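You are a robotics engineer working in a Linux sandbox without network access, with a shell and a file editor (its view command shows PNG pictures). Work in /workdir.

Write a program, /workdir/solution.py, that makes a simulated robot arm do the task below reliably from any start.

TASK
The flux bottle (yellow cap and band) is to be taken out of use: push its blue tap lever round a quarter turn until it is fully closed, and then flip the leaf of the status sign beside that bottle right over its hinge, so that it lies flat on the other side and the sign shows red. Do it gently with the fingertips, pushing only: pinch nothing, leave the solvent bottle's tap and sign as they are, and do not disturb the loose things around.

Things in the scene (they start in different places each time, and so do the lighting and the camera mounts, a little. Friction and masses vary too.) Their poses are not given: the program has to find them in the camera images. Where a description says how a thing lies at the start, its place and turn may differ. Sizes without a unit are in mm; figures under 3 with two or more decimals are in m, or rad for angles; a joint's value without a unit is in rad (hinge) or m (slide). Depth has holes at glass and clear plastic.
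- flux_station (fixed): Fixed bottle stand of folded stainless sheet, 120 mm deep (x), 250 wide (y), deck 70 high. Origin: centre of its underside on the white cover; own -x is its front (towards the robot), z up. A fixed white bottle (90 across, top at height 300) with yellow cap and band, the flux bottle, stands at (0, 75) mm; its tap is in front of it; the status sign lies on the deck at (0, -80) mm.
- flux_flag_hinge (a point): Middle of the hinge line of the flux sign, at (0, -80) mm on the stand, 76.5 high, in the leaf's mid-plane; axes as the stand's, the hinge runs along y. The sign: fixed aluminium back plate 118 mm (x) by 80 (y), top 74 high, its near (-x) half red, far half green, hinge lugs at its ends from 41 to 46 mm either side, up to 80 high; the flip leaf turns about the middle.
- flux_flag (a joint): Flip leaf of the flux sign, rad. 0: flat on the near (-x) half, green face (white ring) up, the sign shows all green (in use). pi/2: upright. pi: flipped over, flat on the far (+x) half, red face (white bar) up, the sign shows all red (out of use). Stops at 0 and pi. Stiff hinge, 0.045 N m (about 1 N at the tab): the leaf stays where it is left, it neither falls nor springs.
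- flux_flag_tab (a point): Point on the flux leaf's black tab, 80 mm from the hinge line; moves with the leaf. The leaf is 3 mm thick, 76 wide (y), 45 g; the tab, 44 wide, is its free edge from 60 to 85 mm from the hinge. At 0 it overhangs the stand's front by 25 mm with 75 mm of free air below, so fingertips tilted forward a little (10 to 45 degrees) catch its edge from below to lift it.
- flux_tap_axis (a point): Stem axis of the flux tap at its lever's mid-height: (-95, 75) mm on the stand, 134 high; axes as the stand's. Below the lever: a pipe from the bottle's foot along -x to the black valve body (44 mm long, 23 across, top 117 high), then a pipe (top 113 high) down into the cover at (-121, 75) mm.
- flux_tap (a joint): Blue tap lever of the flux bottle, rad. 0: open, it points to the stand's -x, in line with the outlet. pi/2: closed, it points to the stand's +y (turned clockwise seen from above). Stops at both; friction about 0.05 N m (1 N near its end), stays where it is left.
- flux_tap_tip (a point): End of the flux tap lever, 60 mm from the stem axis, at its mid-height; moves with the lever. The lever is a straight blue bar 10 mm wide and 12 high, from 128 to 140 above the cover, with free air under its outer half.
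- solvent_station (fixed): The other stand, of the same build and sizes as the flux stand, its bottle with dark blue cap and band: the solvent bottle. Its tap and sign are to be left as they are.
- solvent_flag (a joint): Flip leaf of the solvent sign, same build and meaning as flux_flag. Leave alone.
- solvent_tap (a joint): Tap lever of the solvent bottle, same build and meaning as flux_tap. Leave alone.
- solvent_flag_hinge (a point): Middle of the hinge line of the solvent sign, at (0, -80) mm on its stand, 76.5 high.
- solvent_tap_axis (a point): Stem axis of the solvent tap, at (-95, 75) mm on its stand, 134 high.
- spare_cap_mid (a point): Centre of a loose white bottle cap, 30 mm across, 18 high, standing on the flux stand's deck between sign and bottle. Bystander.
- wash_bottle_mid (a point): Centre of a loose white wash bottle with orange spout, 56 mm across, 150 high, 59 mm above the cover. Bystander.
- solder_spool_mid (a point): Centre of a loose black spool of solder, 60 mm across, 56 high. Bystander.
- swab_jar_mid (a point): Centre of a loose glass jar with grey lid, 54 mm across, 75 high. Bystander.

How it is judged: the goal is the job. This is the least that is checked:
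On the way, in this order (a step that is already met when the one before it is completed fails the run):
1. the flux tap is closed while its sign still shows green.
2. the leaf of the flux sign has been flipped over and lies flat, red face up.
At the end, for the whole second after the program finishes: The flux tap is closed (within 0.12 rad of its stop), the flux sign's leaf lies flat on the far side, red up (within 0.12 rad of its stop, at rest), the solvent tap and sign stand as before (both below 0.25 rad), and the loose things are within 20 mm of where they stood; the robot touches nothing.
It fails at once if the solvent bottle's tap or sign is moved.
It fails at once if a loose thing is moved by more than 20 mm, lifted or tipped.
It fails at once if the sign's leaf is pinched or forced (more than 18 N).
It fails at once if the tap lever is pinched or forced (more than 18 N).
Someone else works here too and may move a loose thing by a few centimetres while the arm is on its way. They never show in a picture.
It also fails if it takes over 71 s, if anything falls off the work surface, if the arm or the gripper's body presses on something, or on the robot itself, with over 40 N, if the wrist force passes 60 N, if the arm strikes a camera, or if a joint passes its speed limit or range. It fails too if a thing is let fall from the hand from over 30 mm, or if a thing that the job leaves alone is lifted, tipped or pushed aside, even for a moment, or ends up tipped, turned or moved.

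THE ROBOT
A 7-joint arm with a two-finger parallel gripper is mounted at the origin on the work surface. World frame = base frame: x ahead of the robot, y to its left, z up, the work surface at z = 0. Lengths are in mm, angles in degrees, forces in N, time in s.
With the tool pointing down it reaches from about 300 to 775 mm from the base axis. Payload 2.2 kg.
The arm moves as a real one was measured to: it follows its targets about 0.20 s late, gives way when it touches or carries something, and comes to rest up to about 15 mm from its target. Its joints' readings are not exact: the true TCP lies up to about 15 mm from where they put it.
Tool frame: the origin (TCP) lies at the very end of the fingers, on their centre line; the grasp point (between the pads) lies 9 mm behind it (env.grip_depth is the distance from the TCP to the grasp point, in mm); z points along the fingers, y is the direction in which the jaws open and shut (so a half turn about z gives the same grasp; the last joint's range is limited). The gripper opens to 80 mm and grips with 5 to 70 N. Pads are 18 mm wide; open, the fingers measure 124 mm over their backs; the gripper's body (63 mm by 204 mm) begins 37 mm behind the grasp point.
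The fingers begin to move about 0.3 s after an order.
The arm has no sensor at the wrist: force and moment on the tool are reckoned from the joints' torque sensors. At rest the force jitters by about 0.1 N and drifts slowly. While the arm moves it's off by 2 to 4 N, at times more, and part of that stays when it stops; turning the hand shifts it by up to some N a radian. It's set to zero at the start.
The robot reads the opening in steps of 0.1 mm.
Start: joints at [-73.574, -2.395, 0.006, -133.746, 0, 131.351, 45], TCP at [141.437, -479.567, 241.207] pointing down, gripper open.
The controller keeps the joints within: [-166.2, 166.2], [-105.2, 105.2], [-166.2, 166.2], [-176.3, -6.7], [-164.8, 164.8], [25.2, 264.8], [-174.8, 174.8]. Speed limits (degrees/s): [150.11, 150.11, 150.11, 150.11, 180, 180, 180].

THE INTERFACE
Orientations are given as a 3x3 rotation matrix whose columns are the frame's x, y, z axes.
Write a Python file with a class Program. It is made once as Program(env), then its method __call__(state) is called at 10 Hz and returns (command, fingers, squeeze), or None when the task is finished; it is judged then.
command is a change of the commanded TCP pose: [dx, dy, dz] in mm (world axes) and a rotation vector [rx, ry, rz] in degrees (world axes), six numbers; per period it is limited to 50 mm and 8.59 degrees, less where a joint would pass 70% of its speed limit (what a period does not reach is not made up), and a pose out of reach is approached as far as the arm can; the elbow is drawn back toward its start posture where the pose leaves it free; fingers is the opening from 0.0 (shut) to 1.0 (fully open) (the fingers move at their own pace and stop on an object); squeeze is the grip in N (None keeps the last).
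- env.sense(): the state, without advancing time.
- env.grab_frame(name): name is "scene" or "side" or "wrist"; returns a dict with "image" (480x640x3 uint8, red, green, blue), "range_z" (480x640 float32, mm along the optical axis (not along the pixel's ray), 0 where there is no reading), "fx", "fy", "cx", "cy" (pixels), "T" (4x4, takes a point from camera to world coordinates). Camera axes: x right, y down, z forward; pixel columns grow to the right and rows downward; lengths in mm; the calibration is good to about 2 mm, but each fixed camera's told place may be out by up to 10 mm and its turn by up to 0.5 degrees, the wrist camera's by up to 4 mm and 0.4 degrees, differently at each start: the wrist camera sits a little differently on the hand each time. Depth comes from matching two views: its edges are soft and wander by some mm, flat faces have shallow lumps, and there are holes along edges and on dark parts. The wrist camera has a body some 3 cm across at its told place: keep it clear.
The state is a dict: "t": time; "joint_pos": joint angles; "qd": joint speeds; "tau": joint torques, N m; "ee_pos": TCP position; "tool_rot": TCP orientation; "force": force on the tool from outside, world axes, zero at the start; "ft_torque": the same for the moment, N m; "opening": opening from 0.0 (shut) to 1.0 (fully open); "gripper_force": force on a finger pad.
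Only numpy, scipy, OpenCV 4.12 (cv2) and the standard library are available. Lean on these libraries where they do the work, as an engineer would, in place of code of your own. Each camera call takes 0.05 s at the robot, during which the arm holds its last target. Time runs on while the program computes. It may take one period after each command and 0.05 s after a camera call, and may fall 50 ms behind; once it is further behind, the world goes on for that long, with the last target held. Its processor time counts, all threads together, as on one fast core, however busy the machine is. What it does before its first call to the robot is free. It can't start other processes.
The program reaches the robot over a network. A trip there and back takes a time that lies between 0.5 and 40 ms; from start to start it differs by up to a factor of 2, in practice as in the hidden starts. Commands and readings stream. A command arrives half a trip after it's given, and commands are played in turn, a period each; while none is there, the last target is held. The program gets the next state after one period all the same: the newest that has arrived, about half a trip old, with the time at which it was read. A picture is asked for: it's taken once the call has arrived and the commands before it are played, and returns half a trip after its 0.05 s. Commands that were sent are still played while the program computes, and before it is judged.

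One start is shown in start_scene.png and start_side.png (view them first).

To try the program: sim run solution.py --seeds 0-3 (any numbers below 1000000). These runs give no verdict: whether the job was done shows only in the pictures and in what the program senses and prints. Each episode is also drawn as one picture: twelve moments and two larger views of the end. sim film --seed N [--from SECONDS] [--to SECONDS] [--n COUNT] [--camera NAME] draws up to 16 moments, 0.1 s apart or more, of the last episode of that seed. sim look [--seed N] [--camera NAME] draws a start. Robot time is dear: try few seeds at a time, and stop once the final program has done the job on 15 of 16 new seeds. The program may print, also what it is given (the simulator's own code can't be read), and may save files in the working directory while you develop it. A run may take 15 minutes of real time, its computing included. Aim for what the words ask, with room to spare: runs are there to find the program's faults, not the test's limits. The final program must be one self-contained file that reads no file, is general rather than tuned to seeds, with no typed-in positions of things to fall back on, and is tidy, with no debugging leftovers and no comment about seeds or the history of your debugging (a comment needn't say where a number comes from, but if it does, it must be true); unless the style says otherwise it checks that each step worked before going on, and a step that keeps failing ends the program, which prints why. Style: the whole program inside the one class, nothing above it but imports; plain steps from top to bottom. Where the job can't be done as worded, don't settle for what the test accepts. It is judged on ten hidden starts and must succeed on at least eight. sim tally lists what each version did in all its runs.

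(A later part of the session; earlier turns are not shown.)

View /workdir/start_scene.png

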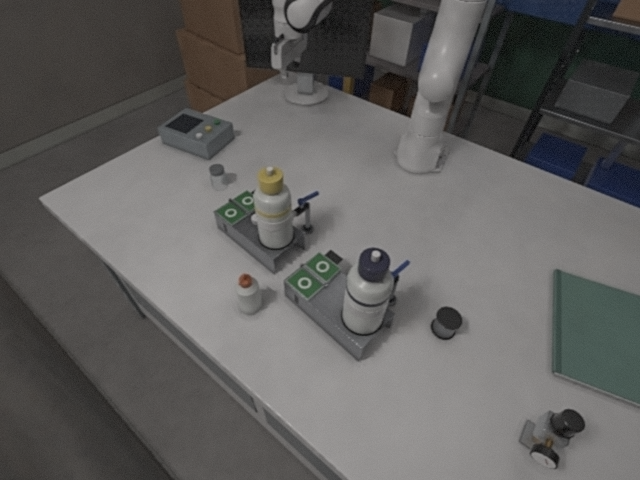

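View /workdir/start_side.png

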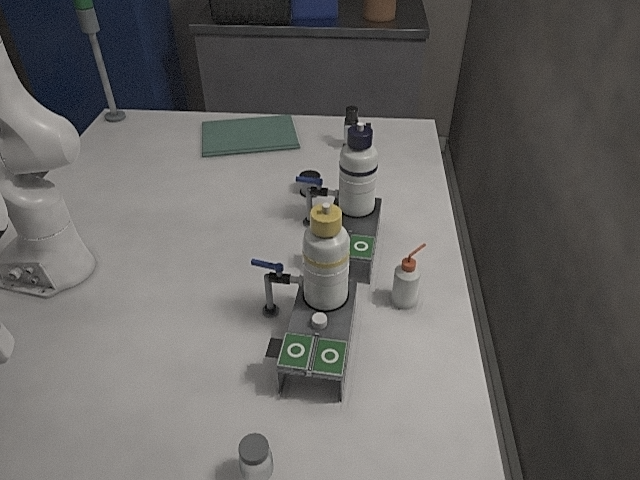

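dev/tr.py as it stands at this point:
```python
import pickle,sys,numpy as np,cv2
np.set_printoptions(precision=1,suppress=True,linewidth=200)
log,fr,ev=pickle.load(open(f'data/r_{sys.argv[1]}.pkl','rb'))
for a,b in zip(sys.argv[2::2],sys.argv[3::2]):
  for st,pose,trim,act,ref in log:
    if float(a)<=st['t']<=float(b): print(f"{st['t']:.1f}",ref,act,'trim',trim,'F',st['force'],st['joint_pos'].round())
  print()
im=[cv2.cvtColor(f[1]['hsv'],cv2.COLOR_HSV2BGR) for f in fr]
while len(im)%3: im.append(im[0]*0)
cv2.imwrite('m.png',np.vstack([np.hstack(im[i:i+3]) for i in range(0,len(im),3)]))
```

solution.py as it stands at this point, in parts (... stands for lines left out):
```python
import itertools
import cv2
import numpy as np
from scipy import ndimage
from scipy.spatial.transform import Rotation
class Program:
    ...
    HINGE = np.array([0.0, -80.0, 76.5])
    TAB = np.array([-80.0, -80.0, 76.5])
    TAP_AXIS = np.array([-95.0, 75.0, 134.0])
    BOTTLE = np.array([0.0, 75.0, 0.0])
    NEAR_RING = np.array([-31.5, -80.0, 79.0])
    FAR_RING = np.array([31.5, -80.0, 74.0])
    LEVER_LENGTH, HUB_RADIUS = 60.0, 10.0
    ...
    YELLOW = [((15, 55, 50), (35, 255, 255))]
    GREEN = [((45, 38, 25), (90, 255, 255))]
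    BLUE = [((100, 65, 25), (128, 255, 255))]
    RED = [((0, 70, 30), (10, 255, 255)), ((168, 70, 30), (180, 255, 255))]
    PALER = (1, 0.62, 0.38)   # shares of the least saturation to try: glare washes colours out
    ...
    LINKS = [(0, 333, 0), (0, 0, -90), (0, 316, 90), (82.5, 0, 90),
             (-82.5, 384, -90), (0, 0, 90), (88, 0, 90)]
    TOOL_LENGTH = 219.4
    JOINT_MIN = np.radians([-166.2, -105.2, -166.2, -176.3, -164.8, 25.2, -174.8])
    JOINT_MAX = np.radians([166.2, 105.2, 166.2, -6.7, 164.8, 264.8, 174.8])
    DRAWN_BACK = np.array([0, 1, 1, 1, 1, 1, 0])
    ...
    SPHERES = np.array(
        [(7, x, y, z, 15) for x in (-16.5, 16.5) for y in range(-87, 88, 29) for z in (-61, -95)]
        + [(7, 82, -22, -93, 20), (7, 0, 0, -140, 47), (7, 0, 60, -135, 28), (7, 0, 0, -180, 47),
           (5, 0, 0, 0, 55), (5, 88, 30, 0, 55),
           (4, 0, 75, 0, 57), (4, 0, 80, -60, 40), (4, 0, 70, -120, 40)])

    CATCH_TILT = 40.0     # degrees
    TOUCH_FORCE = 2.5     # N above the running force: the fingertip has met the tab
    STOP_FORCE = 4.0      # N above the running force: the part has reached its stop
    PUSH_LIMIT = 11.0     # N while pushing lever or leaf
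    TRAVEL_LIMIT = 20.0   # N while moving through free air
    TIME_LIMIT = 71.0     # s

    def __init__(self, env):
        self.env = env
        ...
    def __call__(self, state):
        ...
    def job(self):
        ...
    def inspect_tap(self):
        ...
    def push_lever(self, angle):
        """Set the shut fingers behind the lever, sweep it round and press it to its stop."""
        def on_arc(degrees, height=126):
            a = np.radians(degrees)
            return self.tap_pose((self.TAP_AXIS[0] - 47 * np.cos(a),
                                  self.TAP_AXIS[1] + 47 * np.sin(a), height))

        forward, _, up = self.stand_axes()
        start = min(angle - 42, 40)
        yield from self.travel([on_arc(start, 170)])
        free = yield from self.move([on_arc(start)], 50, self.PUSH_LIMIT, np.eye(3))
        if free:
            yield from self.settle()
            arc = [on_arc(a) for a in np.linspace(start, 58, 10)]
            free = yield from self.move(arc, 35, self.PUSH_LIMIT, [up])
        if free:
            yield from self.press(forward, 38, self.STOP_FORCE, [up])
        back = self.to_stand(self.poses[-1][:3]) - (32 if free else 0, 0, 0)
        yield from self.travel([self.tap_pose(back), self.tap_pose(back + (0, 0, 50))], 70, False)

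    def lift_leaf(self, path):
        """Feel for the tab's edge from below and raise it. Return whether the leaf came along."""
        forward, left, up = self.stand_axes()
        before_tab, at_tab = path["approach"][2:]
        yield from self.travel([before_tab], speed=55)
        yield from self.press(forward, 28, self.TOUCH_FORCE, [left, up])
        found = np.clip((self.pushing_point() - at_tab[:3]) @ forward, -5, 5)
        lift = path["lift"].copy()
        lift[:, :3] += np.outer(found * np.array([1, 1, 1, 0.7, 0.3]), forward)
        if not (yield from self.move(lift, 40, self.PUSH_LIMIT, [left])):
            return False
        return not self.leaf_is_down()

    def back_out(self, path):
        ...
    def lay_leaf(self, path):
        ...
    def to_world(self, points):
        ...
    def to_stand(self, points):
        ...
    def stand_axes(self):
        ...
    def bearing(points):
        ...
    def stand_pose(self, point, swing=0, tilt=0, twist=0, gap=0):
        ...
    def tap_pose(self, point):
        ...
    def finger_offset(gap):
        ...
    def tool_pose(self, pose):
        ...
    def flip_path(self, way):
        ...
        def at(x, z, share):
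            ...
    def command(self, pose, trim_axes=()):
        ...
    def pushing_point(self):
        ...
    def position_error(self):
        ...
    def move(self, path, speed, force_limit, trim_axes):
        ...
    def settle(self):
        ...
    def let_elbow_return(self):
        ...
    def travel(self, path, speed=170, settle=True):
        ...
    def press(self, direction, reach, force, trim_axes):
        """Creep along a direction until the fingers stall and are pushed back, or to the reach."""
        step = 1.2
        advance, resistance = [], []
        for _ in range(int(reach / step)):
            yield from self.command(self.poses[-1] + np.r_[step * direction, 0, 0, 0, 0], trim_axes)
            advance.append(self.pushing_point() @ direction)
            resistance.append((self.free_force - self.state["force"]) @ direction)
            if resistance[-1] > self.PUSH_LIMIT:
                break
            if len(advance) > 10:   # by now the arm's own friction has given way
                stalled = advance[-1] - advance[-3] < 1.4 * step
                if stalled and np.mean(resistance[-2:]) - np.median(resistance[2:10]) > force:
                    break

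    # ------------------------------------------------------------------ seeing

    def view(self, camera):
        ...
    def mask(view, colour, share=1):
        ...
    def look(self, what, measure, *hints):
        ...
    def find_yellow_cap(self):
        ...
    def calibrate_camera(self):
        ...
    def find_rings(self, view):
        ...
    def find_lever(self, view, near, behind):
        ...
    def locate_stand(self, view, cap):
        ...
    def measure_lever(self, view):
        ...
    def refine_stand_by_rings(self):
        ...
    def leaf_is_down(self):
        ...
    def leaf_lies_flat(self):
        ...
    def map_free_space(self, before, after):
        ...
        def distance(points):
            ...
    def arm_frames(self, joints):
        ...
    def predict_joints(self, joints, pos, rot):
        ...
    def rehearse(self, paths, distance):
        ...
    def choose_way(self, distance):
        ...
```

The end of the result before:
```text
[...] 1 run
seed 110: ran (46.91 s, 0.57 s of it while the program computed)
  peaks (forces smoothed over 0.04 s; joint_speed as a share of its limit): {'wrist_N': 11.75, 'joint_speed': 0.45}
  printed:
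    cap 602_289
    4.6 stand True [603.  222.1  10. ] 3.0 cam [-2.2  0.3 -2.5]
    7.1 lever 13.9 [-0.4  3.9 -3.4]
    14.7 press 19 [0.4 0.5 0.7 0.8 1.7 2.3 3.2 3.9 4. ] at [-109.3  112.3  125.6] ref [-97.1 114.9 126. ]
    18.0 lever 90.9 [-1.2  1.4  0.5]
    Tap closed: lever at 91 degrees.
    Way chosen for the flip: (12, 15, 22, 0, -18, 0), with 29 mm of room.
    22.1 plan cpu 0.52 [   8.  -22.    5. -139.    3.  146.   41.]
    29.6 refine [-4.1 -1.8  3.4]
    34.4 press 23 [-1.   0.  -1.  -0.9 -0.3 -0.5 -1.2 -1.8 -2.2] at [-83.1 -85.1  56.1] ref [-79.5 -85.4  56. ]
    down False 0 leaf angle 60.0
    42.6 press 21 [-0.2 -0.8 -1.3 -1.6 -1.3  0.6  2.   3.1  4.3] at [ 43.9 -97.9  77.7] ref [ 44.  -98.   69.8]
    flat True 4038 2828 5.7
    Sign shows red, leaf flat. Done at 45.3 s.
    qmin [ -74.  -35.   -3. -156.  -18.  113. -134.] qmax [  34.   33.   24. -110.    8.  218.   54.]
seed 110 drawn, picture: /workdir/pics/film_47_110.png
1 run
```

```bash
cd /workdir; python3 - <<'E'
import pickle,numpy as np
np.set_printoptions(precision=1,suppress=True,linewidth=200)
log,fr,ev=pickle.load(open('data/r_602_289.pkl','rb'))
print([(round(e[0],1),round(e[3],1)) for e in ev])
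E
python3 dev/tr.py 602_289 33.6 37 41.8 43.8 14.2 15.6| cut -c1-88;python3 dev/tr.py 573_225 36.5 40.3| cut -c1-88; sim film --seed 115 --from 37.5 --to 40.5 --n 6 --camera wrist; cp pics/$(ls -t pics | head -1) m.png
```

View /workdir/m.png

```text
[(3.7, np.float64(7.5)), (6.1, np.float64(4.0)), (8.0, np.float64(2.6)), (9.8, np.float64(3.4)), (12.8, np.float64(4.6)), (16.3, np.float64(4.3)), (17.0, np.float64(2.9)), (21.2, np.float64(6.3)), (24.1, np.float64(3.4)), (29.1, np.float64(3.9)), (31.6, np.float64(4.1)), (37.3, np.float64(3.3)), (40.5, np.float64(3.9)), (44.3, np.float64(10.0))]
33.7 [-86.7 -85.4  56. ] [-90.2 -84.8  56.8] trim [ 6.5  1.9 -2.5] F [-1.   4.2  2.9] [ 
33.8 [-85.5 -85.4  56. ] [-89.  -84.9  56.6] trim [ 6.5  1.8 -2.6] F [-1.2  4.4  3. ] [ 
33.9 [-84.3 -85.4  56. ] [-87.8 -84.9  56.5] trim [ 6.5  1.7 -2.6] F [-1.8  4.1  2.6] [ 
34.0 [-83.1 -85.4  56. ] [-86.6 -85.   56.4] trim [ 6.5  1.6 -2.7] F [-1.6  3.7  2.9] [ 
34.1 [-81.9 -85.4  56. ] [-85.4 -85.1  56.3] trim [ 6.5  1.6 -2.7] F [-0.9  4.5  3. ] [ 
34.2 [-80.7 -85.4  56. ] [-84.2 -85.1  56.2] trim [ 6.5  1.5 -2.8] F [-0.3  4.2  1.6] [ 
34.3 [-79.5 -85.4  56. ] [-83.1 -85.1  56.1] trim [ 6.5  1.5 -2.8] F [0.1 4.2 1.3] [  -2
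34.4 [-80.1 -85.4  56.5] [-82.1 -85.1  56. ] trim [ 6.5  1.5 -2.8] F [0.  4.  1.5] [  -2
34.5 [-81.3 -85.4  57.6] [-81.7 -85.2  55.5] trim [ 6.5  1.4 -2.8] F [-0.6  3.4  1.4] [ 
34.6 [-82.6 -85.4  59.5] [-81.4 -85.2  55.2] trim [ 6.5  1.4 -2.8] F [-0.7  3.9  0.8] [ 
34.7 [-83.8 -85.4  62.1] [-81.3 -85.2  55.3] trim [ 6.5  1.4 -2.8] F [-0.6  3.8  1. ] [ 
34.8 [-85.  -85.4  65.5] [-81.3 -85.1  55.4] trim [ 6.5  1.3 -2.8] F [-1.   3.6  0.8] [ 
34.9 [-85.6 -85.4  69.2] [-81.3 -85.   55.5] trim [ 6.5  1.3 -2.8] F [-1.   4.1  0.6] [ 
35.0 [-85.5 -85.4  73.1] [-81.2 -85.   55.6] trim [ 6.5  1.2 -2.8] F [-1.1  4.   0.1] [ 
35.1 [-85.2 -85.4  77.1] [-81.1 -84.9  55.9] trim [ 6.6  1.1 -2.8] F [-0.9  3.5  0.1] [ 
35.2 [-84.6 -85.4  81. ] [-81.  -84.9  57. ] trim [ 6.6  1.1 -2.8] F [-2.   3.5  0.3] [ 
35.3 [-83.9 -85.4  84.9] [-80.7 -85.   59.4] trim [ 6.6  1.  -2.8] F [-1.7  2.6  0.3] [ 
35.4 [-83.  -85.4  88.8] [-80.2 -85.   63. ] trim [ 6.6  0.9 -2.8] F [-2.9  1.9  1.7] [ 
35.5 [-81.9 -85.4  92.6] [-79.5 -85.1  67.3] trim [ 6.6  0.9 -2.8] F [-3.7  2.4  2.7] [ 
35.6 [-80.6 -85.4  96.4] [-78.5 -85.2  71.8] trim [ 6.6  0.9 -2.8] F [-2.8  1.6  2.8] [ 
35.7 [-79.1 -85.4 100.1] [-77.2 -85.4  76.2] trim [ 6.6  0.9 -2.8] F [-1.8  2.9  1.8] [ 
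35.8 [-77.3 -85.4 103.6] [-75.8 -85.5  80.5] trim [ 6.6  0.9 -2.8] F [-2.4  2.9  0.3] [ 
35.9 [-75.3 -85.4 107. ] [-74.2 -85.6  84.6] trim [ 6.6  0.9 -2.8] F [-2.2  3.1  1. ] [ 
36.0 [-73.1 -85.4 110.3] [-72.7 -85.8  88.4] trim [ 6.6  0.9 -2.8] F [-3.2  3.9  0.8] [ 
36.1 [-70.8 -85.4 113.6] [-71.5 -86.   91.9] trim [ 6.6  1.  -2.8] F [-0.9  2.   0.6] [ 
36.2 [-68.2 -85.4 116.6] [-70.5 -86.1  95.2] trim [ 6.6  1.1 -2.8] F [0.1 3.1 1.3] [  -6
36.3 [-65.5 -85.4 119.4] [-69.5 -86.3  98.4] trim [ 6.5  1.3 -2.8] F [-1.2  3.8  0.3] [ 
36.4 [-62.5 -85.4 122. ] [-68.  -86.4 101.7] trim [ 6.5  1.4 -2.8] F [-2.   3.   0.7] [ 
36.5 [-59.4 -85.4 124.4] [-65.9 -86.5 104.8] trim [ 6.5  1.6 -2.8] F [-1.   3.4  1.3] [ 
36.6 [-56.  -85.4 126.6] [-63.3 -86.6 107.8] trim [ 6.5  1.8 -2.8] F [-2.7  3.9  2. ] [ 
36.7 [-52.6 -85.4 128.7] [-60.7 -86.6 110.7] trim [ 6.5  2.  -2.8] F [-2.8  3.1  1.5] [ 
36.8 [-49.7 -85.4 130.7] [-57.9 -86.7 113.4] trim [ 6.5  2.2 -2.8] F [-2.   2.4  1.5] [ 
36.9 [-47.4 -85.4 132.1] [-54.9 -86.6 116. ] trim [ 6.5  2.3 -2.8] F [-2.   3.   0.4] [ 
37.0 [-45.7 -85.4 133.2] [-51.6 -86.5 118.4] trim [ 6.5  2.5 -2.8] F [-1.5  5.1 -0.2] [ 

41.9 [ 44. -98.  77.] [ 43.9 -97.9  81.1] trim [ 6.5  2.6 -2.8] F [0.8 3.6 1.2] [  -4.  
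42.0 [ 44.  -98.   75.8] [ 43.8 -98.   79.9] trim [ 6.5  2.6 -2.8] F [1.1 4.9 0.9] [  -4
42.1 [ 44.  -98.   74.6] [ 43.7 -97.9  78.7] trim [ 6.5  2.6 -2.8] F [0.7 4.4 1.2] [  -3
42.2 [ 44.  -98.   73.4] [ 43.9 -98.   78.1] trim [ 6.5  2.6 -2.8] F [-0.6  3.9  3.1] [ 
42.3 [ 44.  -98.   72.2] [ 43.9 -97.9  78. ] trim [ 6.5  2.5 -2.8] F [-1.2  3.7  4.5] [ 
42.4 [ 44. -98.  71.] [ 43.9 -97.9  77.9] trim [ 6.5  2.5 -2.8] F [-2.2  3.3  5.6] [  -3
42.5 [ 44.  -98.   69.8] [ 43.9 -97.9  77.7] trim [ 6.5  2.5 -2.8] F [-3.2  3.   6.8] [ 
42.6 [ 43.7 -98.   71.8] [ 43.9 -97.9  77.7] trim [ 6.5  2.5 -2.8] F [-3.9  2.6  8.2] [ 
42.7 [ 43.1 -98.   75.7] [ 44.  -97.9  77.6] trim [ 6.5  2.5 -2.8] F [-5.1  2.2  9.7] [ 
42.8 [ 42.2 -98.   81.7] [ 44.  -97.9  77.7] trim [ 6.5  2.5 -2.8] F [-5.6  2.3  9.8] [ 
42.9 [ 41.  -98.   89.6] [ 44.1 -97.9  77.8] trim [ 6.5  2.5 -2.8] F [-4.9  2.5  8. ] [ 
43.0 [ 39.  -98.   99.3] [ 44.2 -97.8  78. ] trim [ 6.5  2.5 -2.8] F [-2.8  2.5  4.4] [ 
43.1 [ 36.3 -98.  108.8] [ 44.3 -97.8  78.5] trim [ 6.5  2.5 -2.8] F [-0.4  3.2  0.4] [ 
43.2 [ 33.1 -98.  118.1] [ 45.  -97.8  80.3] trim [ 6.5  2.5 -2.8] F [-0.2  2.1 -0.9] [ 
43.3 [ 29.2 -98.  127.3] [ 47.  -97.8  85.9] trim [ 6.5  2.5 -2.8] F [ 0.3  2.5 -1. ] [ 
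43.4 [ 24.7 -98.  136.2] [ 48.7 -97.9  94.3] trim [ 6.5  2.5 -2.8] F [-0.5  4.1  2.1] [ 
43.5 [ 20.2 -98.  145.1] [ 48.5 -98.1 104.1] trim [ 6.5  2.5 -2.8] F [-0.5  4.5  1.7] [ 
43.6 [ 15.7 -98.  154. ] [ 46.3 -97.6 114.1] trim [ 6.5  2.5 -2.8] F [-0.   3.   0.5] [ 
43.7 [ 11.2 -98.  162.9] [ 42.7 -96.8 123.7] trim [ 6.5  2.5 -2.8] F [0.  3.3 1. ] [  -2
43.8 [  7.1 -98.  170.9] [ 38.3 -96.  133. ] trim [ 6.5  2.5 -2.8] F [0.5 2.8 1.5] [  -2

14.2 [-101.9  114.9  126. ] [-109.7  112.4  125.6] trim [2.5 1.8 1.4] F [-6.1  1.1 -1. ]
14.3 [-100.7  114.9  126. ] [-109.5  112.4  125.6] trim [2.5 1.8 1.5] F [-6.7  0.8 -1.5]
14.4 [-99.5 114.9 126. ] [-109.4  112.4  125.5] trim [2.5 1.8 1.5] F [-7.6  0.4 -0.9] [ 
14.5 [-98.3 114.9 126. ] [-109.4  112.4  125.6] trim [2.5 1.8 1.6] F [-8.3 -0.1 -0.5] [ 
14.6 [-97.1 114.9 126. ] [-109.3  112.3  125.6] trim [2.5 1.8 1.7] F [-8.4 -0.2 -0.5] [ 
14.7 [-98.5 114.9 126. ] [-109.3  112.4  125.5] trim [2.5 1.8 1.7] F [-9.2  0.2 -0.3] [ 
14.8 [-101.3  114.9  126. ] [-109.3  112.3  125.6] trim [2.5 1.8 1.7] F [-9.9  0.4  0.1]
14.9 [-105.5  114.9  126. ] [-109.3  112.3  125.5] trim [2.5 1.8 1.7] F [-9.8  0.5  0.3]
15.0 [-111.1  114.9  126. ] [-109.3  112.4  125.6] trim [2.5 1.8 1.7] F [-9.6  0.2  0.2]
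15.1 [-117.5  114.9  126.6] [-109.4  112.4  125.5] trim [2.5 1.8 1.7] F [-8.8 -0.3  0.2]
15.2 [-122.5  114.9  128.6] [-109.5  112.5  125.5] trim [2.5 1.8 1.7] F [-6.9 -0.6  0.7]
15.3 [-126.1  114.9  132. ] [-110.   113.   125.3] trim [2.5 1.8 1.7] F [-4.3  0.7  0.6]
15.4 [-128.3  114.9  136.8] [-111.5  114.3  124.9] trim [2.5 1.8 1.7] F [-4.6  0.3  0.2]
15.5 [-129.1  114.9  143. ] [-114.5  115.6  124.5] trim [2.5 1.8 1.7] F [-3.8  1.2  1.1]
15.6 [-129.1  114.9  150. ] [-117.5  116.7  125.9] trim [2.5 1.8 1.7] F [-3.6  0.7 -0.4]

36.5 [-98. -80.  56.] [-100.7  -79.8   57.4] trim [ 6.9  0.8 -1. ] F [-1.   1.5 -0.7] [ 
36.6 [-96.8 -80.   56. ] [-99.6 -79.9  57.4] trim [ 6.9  0.8 -1.2] F [-0.9  1.2  0.3] [ 
36.8 [-95.6 -80.   56. ] [-98.4 -80.   57.3] trim [ 6.9  0.8 -1.4] F [-0.5  0.6 -0.8] [ 
36.9 [-94.4 -80.   56. ] [-97.3 -80.   57.2] trim [ 6.9  0.8 -1.6] F [-1.3 -0.4 -1. ] [ 
37.0 [-93.2 -80.   56. ] [-97.  -80.   56.7] trim [ 6.9  0.8 -1.7] F [-1.9 -1.3 -0.7] [ 
37.0 [-92. -80.  56.] [-96.7 -80.1  56.4] trim [ 6.9  0.8 -1.8] F [-2.2 -0.9 -0.3] [  10
37.1 [-90.8 -80.   56. ] [-96.4 -80.   56.1] trim [ 6.9  0.8 -1.8] F [-2.8 -1.4 -0.2] [ 
37.2 [-89.6 -80.   56. ] [-96.2 -80.   55.8] trim [ 6.9  0.8 -1.8] F [-3.3 -1.7 -0.2] [ 
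37.4 [-90.1 -80.   56.6] [-95.9 -80.   55.4] trim [ 6.9  0.8 -1.8] F [-3.5 -1.1 -0.4] [ 
37.5 [-91.2 -80.   57.8] [-95.4 -80.   54.9] trim [ 6.9  0.9 -1.8] F [-3.6 -1.9 -0.9] [ 
37.5 [-92.2 -80.   59.8] [-95.1 -80.   54.5] trim [ 6.9  0.9 -1.8] F [-3.7 -1.5 -0.7] [ 
37.6 [-93.1 -80.   62.6] [-95.1 -80.1  54.5] trim [ 6.9  0.9 -1.8] F [-3.8 -1.4 -0.7] [ 
37.8 [-94.1 -80.   66.2] [-95.1 -80.   54.5] trim [ 6.9  0.9 -1.8] F [-3.9 -1.4 -0.6] [ 
37.9 [-94.4 -80.   70.1] [-95.1 -80.1  54.5] trim [ 6.9  0.9 -1.8] F [-3.9 -1.3 -0.6] [ 
38.0 [-94.2 -80.   74. ] [-95.  -80.1  54.6] trim [ 6.9  0.9 -1.8] F [-4.2 -1.6 -0.9] [ 
38.0 [-93.8 -80.   78. ] [-94.9 -80.   54.9] trim [ 6.9  0.9 -1.8] F [-5.3 -2.  -1.5] [ 
38.1 [-93.2 -80.   81.9] [-94.9 -80.   56. ] trim [ 6.9  0.9 -1.8] F [-6.1 -2.3 -1.6] [ 
38.2 [-92.5 -80.   85.8] [-94.8 -80.   58.5] trim [ 6.9  0.9 -1.8] F [-6.3 -0.6 -2. ] [ 
38.4 [-91.5 -80.   89.7] [-94.6 -80.   62.1] trim [ 6.9  0.9 -1.8] F [-6.6 -0.2 -1.9] [ 
38.5 [-90.4 -80.   93.5] [-94.2 -80.   66.4] trim [ 6.9  0.9 -1.8] F [-6.2  0.6 -0.8] [ 
38.5 [-89.  -80.   97.2] [-93.4 -80.1  70.9] trim [ 6.9  0.9 -1.8] F [-7.1 -1.   1. ] [ 
38.6 [-87.3 -80.  100.8] [-91.6 -80.   76. ] trim [ 6.9  0.9 -1.8] F [-1.5  0.5 -0. ] [ 
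38.8 [-85.4 -80.  104.2] [-89.1 -79.9  81.2] trim [ 6.9  0.9 -1.8] F [-2.2  0.7  0.1] [ 
38.9 [-83.2 -80.  107.5] [-87.1 -79.9  85.9] trim [ 6.9  0.9 -1.8] F [-2.8  0.7  0. ] [ 
39.0 [-80.6 -80.  110.5] [-85.3 -80.   90.1] trim [ 6.9  0.9 -1.8] F [-1.7  0.  -0.3] [ 
39.0 [-78.1 -80.  113.6] [-83.8 -80.   93.9] trim [ 6.9  0.9 -1.8] F [-1.1 -2.  -0.3] [ 
39.1 [-75.3 -80.  116.5] [-81.9 -80.   97.3] trim [ 6.9  0.9 -1.8] F [-1.8 -1.7  0.1] [ 
39.2 [-72.4 -80.  119.1] [-79.8 -80.1 100.6] trim [ 6.9  0.9 -1.8] F [-3.2 -0.9  0. ] [ 
39.4 [-69.3 -80.  121.5] [-77.5 -80.2 103.8] trim [ 6.9  0.9 -1.8] F [-4.  -0.1 -0.3] [ 
39.5 [-66.  -80.  123.8] [-75.  -80.2 106.9] trim [ 6.9  1.  -1.8] F [-3.5 -1.9 -0.4] [ 
39.5 [-62.6 -80.  125.7] [-72.3 -80.1 109.8] trim [ 6.9  1.  -1.8] F [-2.7 -1.3 -1. ] [ 
39.6 [-59.1 -80.  127.7] [-68.9 -79.9 112.4] trim [ 6.9  1.  -1.8] F [-2.3 -1.9 -0.5] [ 
39.8 [-55.6 -80.  129.7] [-65.4 -79.8 114.8] trim [ 6.9  0.9 -1.8] F [-0.9 -1.6 -0.8] [ 
39.9 [-52.7 -80.  131.3] [-61.9 -79.6 116.9] trim [ 6.9  0.9 -1.8] F [-1.8 -1.6 -1.6] [ 
40.0 [-50.5 -80.  132.6] [-58.2 -79.5 119. ] trim [ 6.9  0.8 -1.8] F [-2.8 -0.1 -2.8] [ 
40.0 [-48.9 -80.  133.5] [-54.7 -79.5 121.1] trim [ 6.9  0.7 -1.8] F [-1.6  0.4 -1.8] [ 
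40.1 [-48.1 -80.  133.9] [-51.4 -79.5 123.1] trim [ 6.9  0.7 -1.8] F [0.  0.5 0.1] [   9
40.2 [-48. -80. 134.] [-48.8 -79.6 124.6] trim [ 6.9  0.6 -1.8] F [ 0.6 -1.4  0.5] [   9

picture: /workdir/pics/part_8_115.png
```

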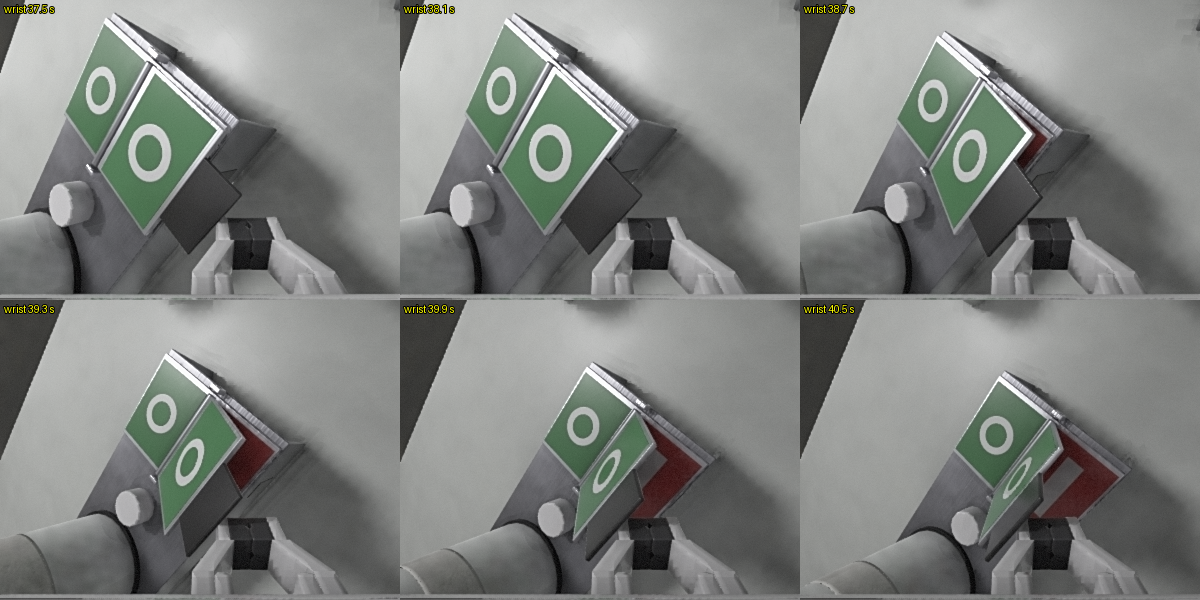

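```bash
cd /workdir; python3 - <<'E'
s=open('solution.py').read()
def rep(a,b):
    global s
    assert a in s,a
    s=s.replace(a,b)
rep('''np.median(resistance[2:10]) > force:
                    break
''','''np.median(resistance[2:10]) > force:
                    break
        # Ease off at once, or the lagging arm goes on building up force.
        yield from self.command(self.poses[-1] - np.r_[7 * direction, 0, 0, 0, 0])
''')
rep("STOP_FORCE = 4.0 ","STOP_FORCE = 3.3 ")
rep("(32 if free else 0, 0, 0)","(25 if free else 0, 0, 0)")
rep("@ forward, -5, 5)","@ forward, -8, 5)")
open('solution.py','w').write(s)
E
sim run solution.py --seeds 200-203 | grep -v -e drawn -e printed
```

```text
seed 200: ran (46.33 s, 0.53 s of it while the program computed)
  peaks (forces smoothed over 0.04 s; joint_speed as a share of its limit): {'wrist_N': 8.22, 'joint_speed': 0.46}
    Tap closed: lever at 90 degrees.
    Way chosen for the flip: (12, 15, 12, 10, -18, 80), with 36 mm of room.
    Sign shows red, leaf flat. Done at 44.9 s.
seed 201: ran (43.54 s, 0.54 s of it while the program computed)
  peaks (forces smoothed over 0.04 s; joint_speed as a share of its limit): {'wrist_N': 6.42, 'joint_speed': 0.46}
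    Tap closed: lever at 90 degrees.
    Way chosen for the flip: (12, 15, 22, 10, -18, 80), with 35 mm of room.
    Sign shows red, leaf flat. Done at 42.2 s.
seed 202: ran (44.1 s, 0.55 s of it while the program computed)
  peaks (forces smoothed over 0.04 s; joint_speed as a share of its limit): {'wrist_N': 5.11, 'joint_speed': 0.46}
    Tap closed: lever at 90 degrees.
    Way chosen for the flip: (12, 15, 12, -15, -18, 80), with 18 mm of room.
    Sign shows red, leaf flat. Done at 42.7 s.
seed 203: ran (43.95 s, 0.57 s of it while the program computed)
  peaks (forces smoothed over 0.04 s; joint_speed as a share of its limit): {'wrist_N': 5.25, 'joint_speed': 0.46}
    Tap closed: lever at 90 degrees.
    Way chosen for the flip: (0, 15, 12, 10, -18, 80), with 28 mm of room.
    Sign shows red, leaf flat. Done at 42.5 s.
4 run
```

```bash
cd /workdir; sim run solution.py --seeds 204-209 | grep -v -e drawn -e printed
```

```text
seed 204: ran (43.08 s, 0.53 s of it while the program computed)
  peaks (forces smoothed over 0.04 s; joint_speed as a share of its limit): {'wrist_N': 4.72, 'joint_speed': 0.46}
    Tap closed: lever at 89 degrees.
    Way chosen for the flip: (12, 15, 12, 10, -18, 80), with 35 mm of room.
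    Sign shows red, leaf flat. Done at 41.7 s.
seed 205: ran (43.68 s, 0.54 s of it while the program computed)
  peaks (forces smoothed over 0.04 s; joint_speed as a share of its limit): {'wrist_N': 4.87, 'joint_speed': 0.46}
    Tap closed: lever at 91 degrees.
    Way chosen for the flip: (12, 15, 22, 10, 0, 80), with 27 mm of room.
    Sign shows red, leaf flat. Done at 42.3 s.
seed 206: ran (45.4 s, 0.57 s of it while the program computed)
  peaks (forces smoothed over 0.04 s; joint_speed as a share of its limit): {'wrist_N': 7.77, 'joint_speed': 0.45}
    Tap closed: lever at 90 degrees.
    Way chosen for the flip: (12, 15, 12, 10, -18, 80), with 37 mm of room.
    Sign shows red, leaf flat. Done at 44.0 s.
seed 207: ran (44.78 s, 0.57 s of it while the program computed)
  peaks (forces smoothed over 0.04 s; joint_speed as a share of its limit): {'wrist_N': 7.08, 'joint_speed': 0.45}
    Tap closed: lever at 90 degrees.
    Way chosen for the flip: (12, 15, 32, 30, -18, 0), with 11 mm of room.
    Sign shows red, leaf flat. Done at 43.4 s.
seed 208: ran (44.06 s, 0.55 s of it while the program computed)
  peaks (forces smoothed over 0.04 s; joint_speed as a share of its limit): {'wrist_N': 5.91, 'joint_speed': 0.45}
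    Tap closed: lever at 90 degrees.
    Way chosen for the flip: (0, -15, 32, 10, 0, 80), with 13 mm of room.
    Sign shows red, leaf flat. Done at 42.7 s.
seed 209: ran (51.68 s, 0.55 s of it while the program computed)
  peaks (forces smoothed over 0.04 s; joint_speed as a share of its limit): {'wrist_N': 9.64, 'joint_speed': 0.46}
    Tap closed: lever at 92 degrees.
    Way chosen for the flip: (12, 15, 12, 120, 0, 0), with 25 mm of room.
    Sign shows red, leaf flat. Done at 50.3 s.
6 run
```

```bash
cd /workdir; sim run solution.py --seeds 210-215 | grep -v -e drawn -e printed; python3 -c "
import cv2,glob,numpy as np
for n,ss in enumerate((range(200,208),range(208,216))):
  rows=[]
  for s in ss:
    i=cv2.imread(glob.glob(f'pics/film_*_{s}.png')[0])
    a=cv2.resize(i[20:200,50:260],(350,300),interpolation=cv2.INTER_CUBIC);b=cv2.resize(i[470:650,950:1160],(350,300),interpolation=cv2.INTER_CUBIC)
    r=np.hstack([a,b,cv2.resize(i[675:,:600],(300,300))]);cv2.putText(r,str(s),(5,20),0,.7,(0,255,255),2);rows.append(r)
  cv2.imwrite(f'm{n}.png',np.vstack([np.hstack(rows[k:k+2]) for k in range(0,8,2)]))
"; sim tally | tail -30
```

View /workdir/m0.png

View /workdir/m1.png

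```text
seed 210: ran (48.66 s, 0.64 s of it while the program computed)
  peaks (forces smoothed over 0.04 s; joint_speed as a share of its limit): {'wrist_N': 5.9, 'joint_speed': 0.46}
    Tap closed: lever at 91 degrees.
    Way chosen for the flip: (0, 15, 12, 105, 0, 0), with 14 mm of room.
    Sign shows red, leaf flat. Done at 47.3 s.
seed 211: ran (44.29 s, 0.57 s of it while the program computed)
  peaks (forces smoothed over 0.04 s; joint_speed as a share of its limit): {'wrist_N': 7.25, 'joint_speed': 0.45}
    Tap closed: lever at 90 degrees.
    Way chosen for the flip: (12, 15, 22, 10, -18, 80), with 32 mm of room.
    Sign shows red, leaf flat. Done at 42.9 s.
seed 212: ran (50.15 s, 0.62 s of it while the program computed)
  peaks (forces smoothed over 0.04 s; joint_speed as a share of its limit): {'wrist_N': 8.61, 'joint_speed': 0.46}
    Tap closed: lever at 90 degrees.
    Way chosen for the flip: (12, 15, 12, 120, 0, 0), with 26 mm of room.
    Sign shows red, leaf flat. Done at 48.8 s.
seed 213: ran (50.82 s, 0.59 s of it while the program computed)
  peaks (forces smoothed over 0.04 s; joint_speed as a share of its limit): {'wrist_N': 8.28, 'joint_speed': 0.45}
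    Tap closed: lever at 91 degrees.
    Way chosen for the flip: (0, -15, 12, 120, -18, 0), with 32 mm of room.
    Sign shows red, leaf flat. Done at 49.4 s.
seed 214: ran (44.52 s, 0.59 s of it while the program computed)
  peaks (forces smoothed over 0.04 s; joint_speed as a share of its limit): {'wrist_N': 6.21, 'joint_speed': 0.45}
    Tap closed: lever at 90 degrees.
    Way chosen for the flip: (12, 15, 32, 10, -18, 80), with 16 mm of room.
    Sign shows red, leaf flat. Done at 43.1 s.
seed 215: ran (44.1 s, 0.53 s of it while the program computed)
  peaks (forces smoothed over 0.04 s; joint_speed as a share of its limit): {'wrist_N': 6.21, 'joint_speed': 0.45}
    Tap closed: lever at 90 degrees.
    Way chosen for the flip: (0, 15, 32, 10, -18, 80), with 19 mm of room.
    Sign shows red, leaf flat. Done at 42.7 s.
6 run
version 1, dev/grab.py: 12 runs, on seeds 0-11; peak wrist force 0 N, highest fall 0 mm, largest shift of a thing to be left alone 0 mm
version 2, dev/probe.py: 2 runs, on seeds 3-4; peak wrist force 1 N, highest fall 0 mm, largest shift of a thing to be left alone 0 mm
version 3, dev/logged.py: 2 runs, on seeds 3-4; peak wrist force 24 N, highest fall 0 mm, largest shift of a thing to be left alone 0 mm
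version 4, dev/logged.py: 2 runs, on seeds 3-4; peak wrist force 12 N, highest fall 0 mm, largest shift of a thing to be left alone 0 mm
version 5, dev/logged.py: 4 runs, on seeds 3-6; peak wrist force 8 N, highest fall 0 mm, largest shift of a thing to be left alone 0 mm
version 6, dev/logged.py: 4 runs, on seeds 7-10; peak wrist force 9 N, highest fall 0 mm, largest shift of a thing to be left alone 0 mm
version 7, dev/f1.py: 1 runs, on seeds 11; peak wrist force 8 N, highest fall 0 mm, largest shift of a thing to be left alone 0 mm
version 8, dev/f2.py: 1 runs, on seeds 2; peak wrist force 7 N, highest fall 0 mm, largest shift of a thing to be left alone 0 mm
version 9, solution.py: 16 runs, on seeds 100-115; peak wrist force 12 N, highest fall 0 mm, largest shift of a thing to be left alone 0 mm
version 10, dev/logged.py: 1 runs, on seeds 115; peak wrist force 1 N, highest fall 0 mm, largest shift of a thing to be left alone 0 mm
version 11, dev/logged.py: 2 runs, on seeds 110,115; peak wrist force 12 N, highest fall 0 mm, largest shift of a thing to be left alone 0 mm
version 12, solution.py as it stands: 16 runs, on seeds 200-215; peak wrist force 10 N, highest fall 0 mm, largest shift of a thing to be left alone 0 mm
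```

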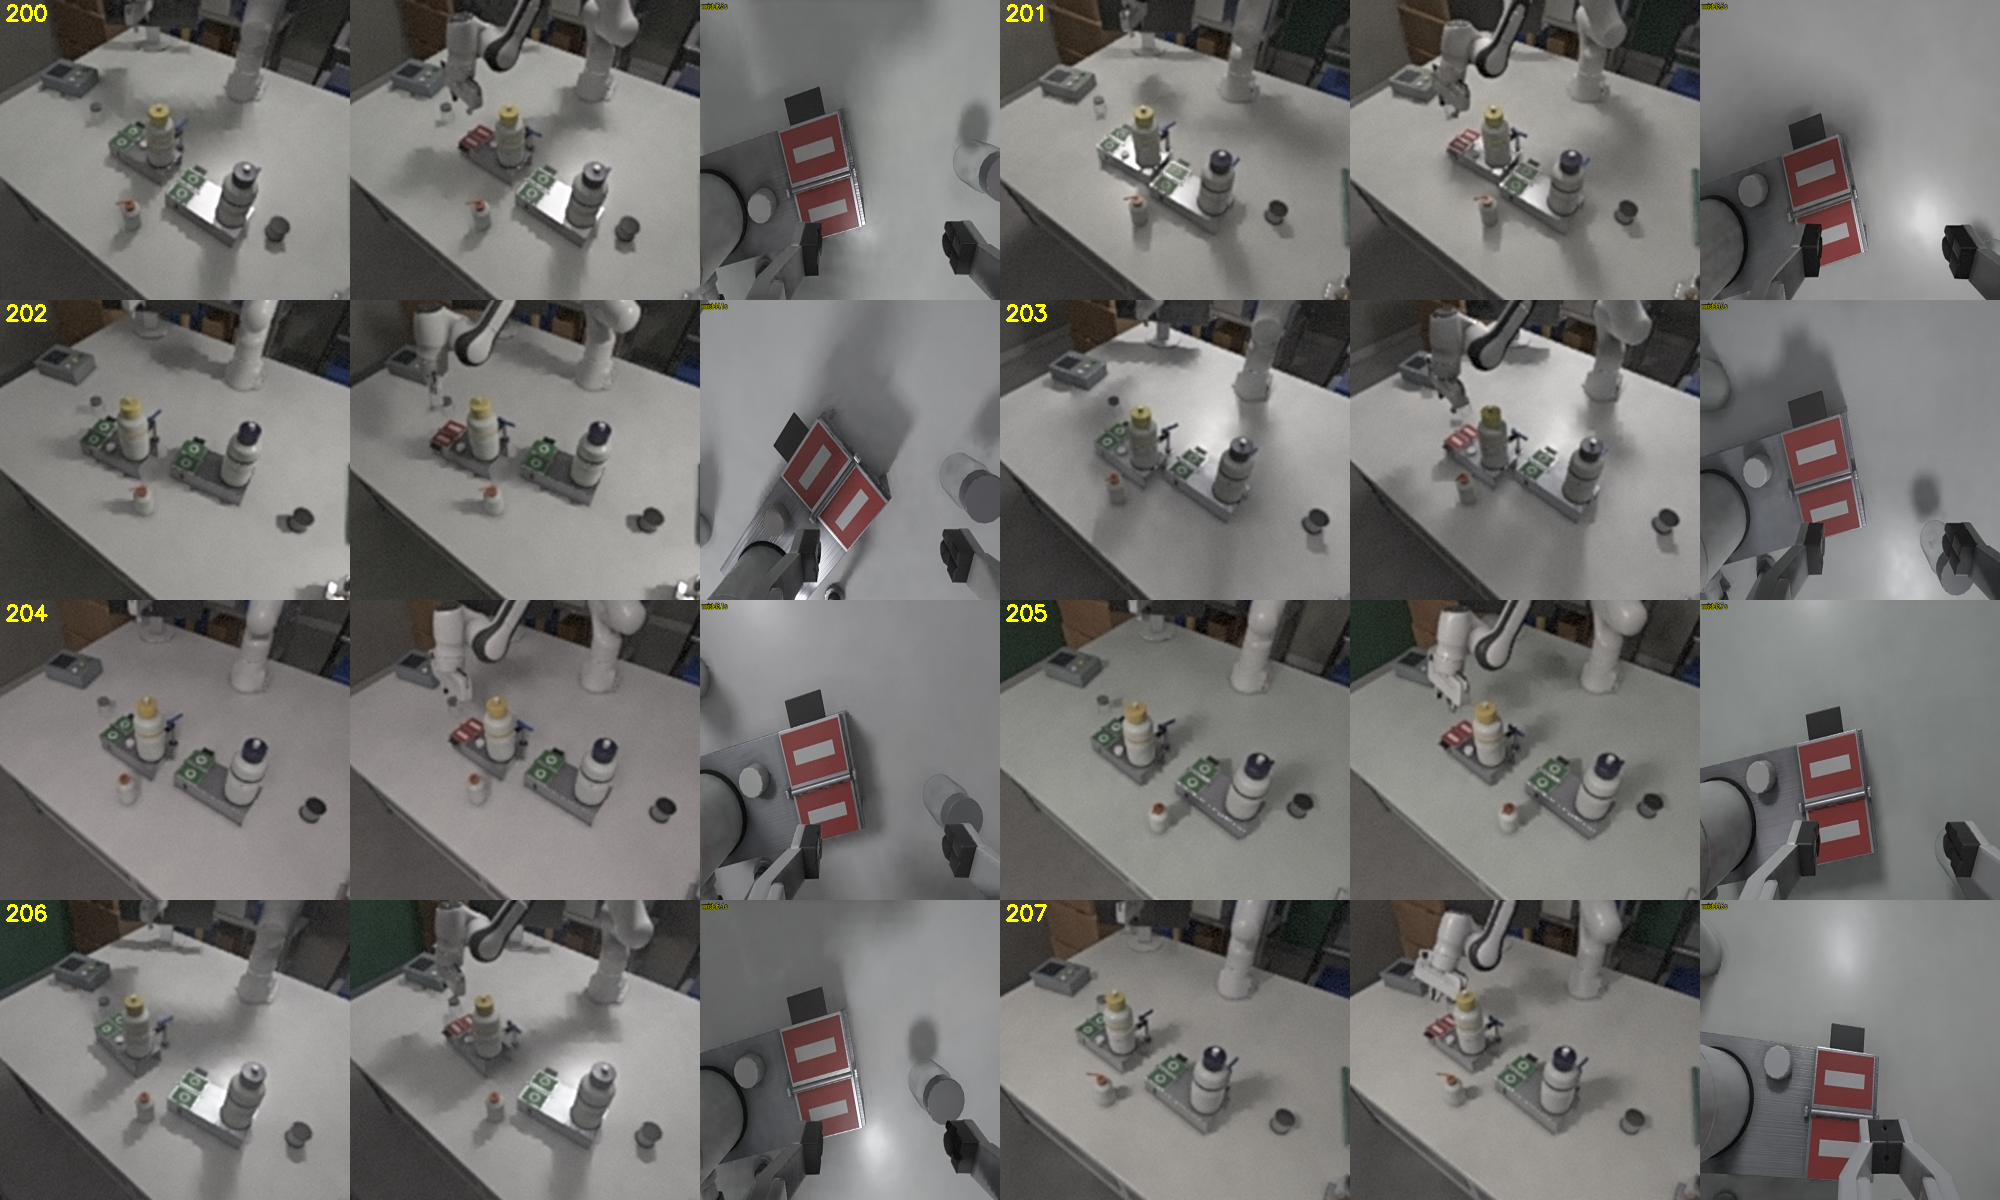

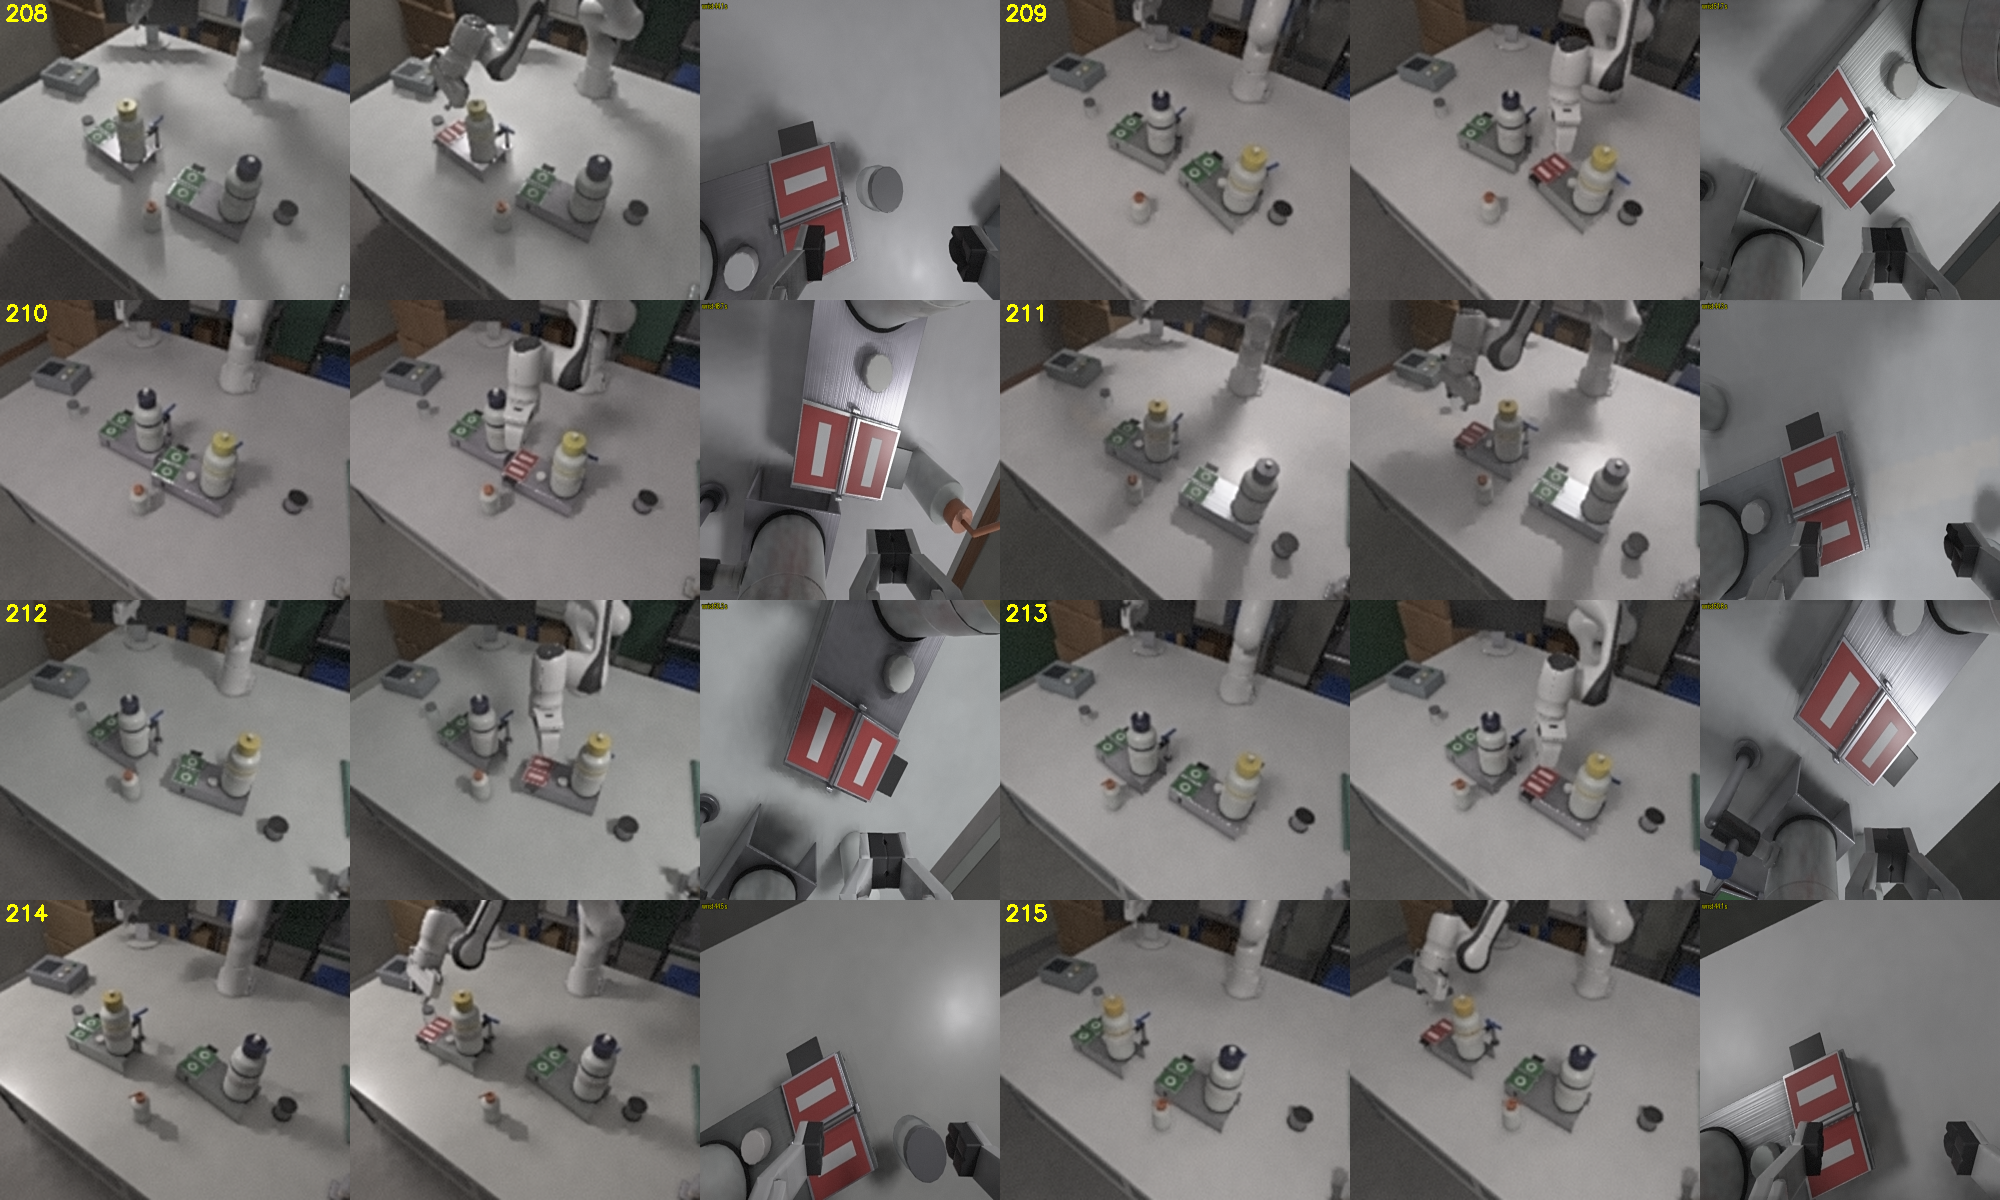

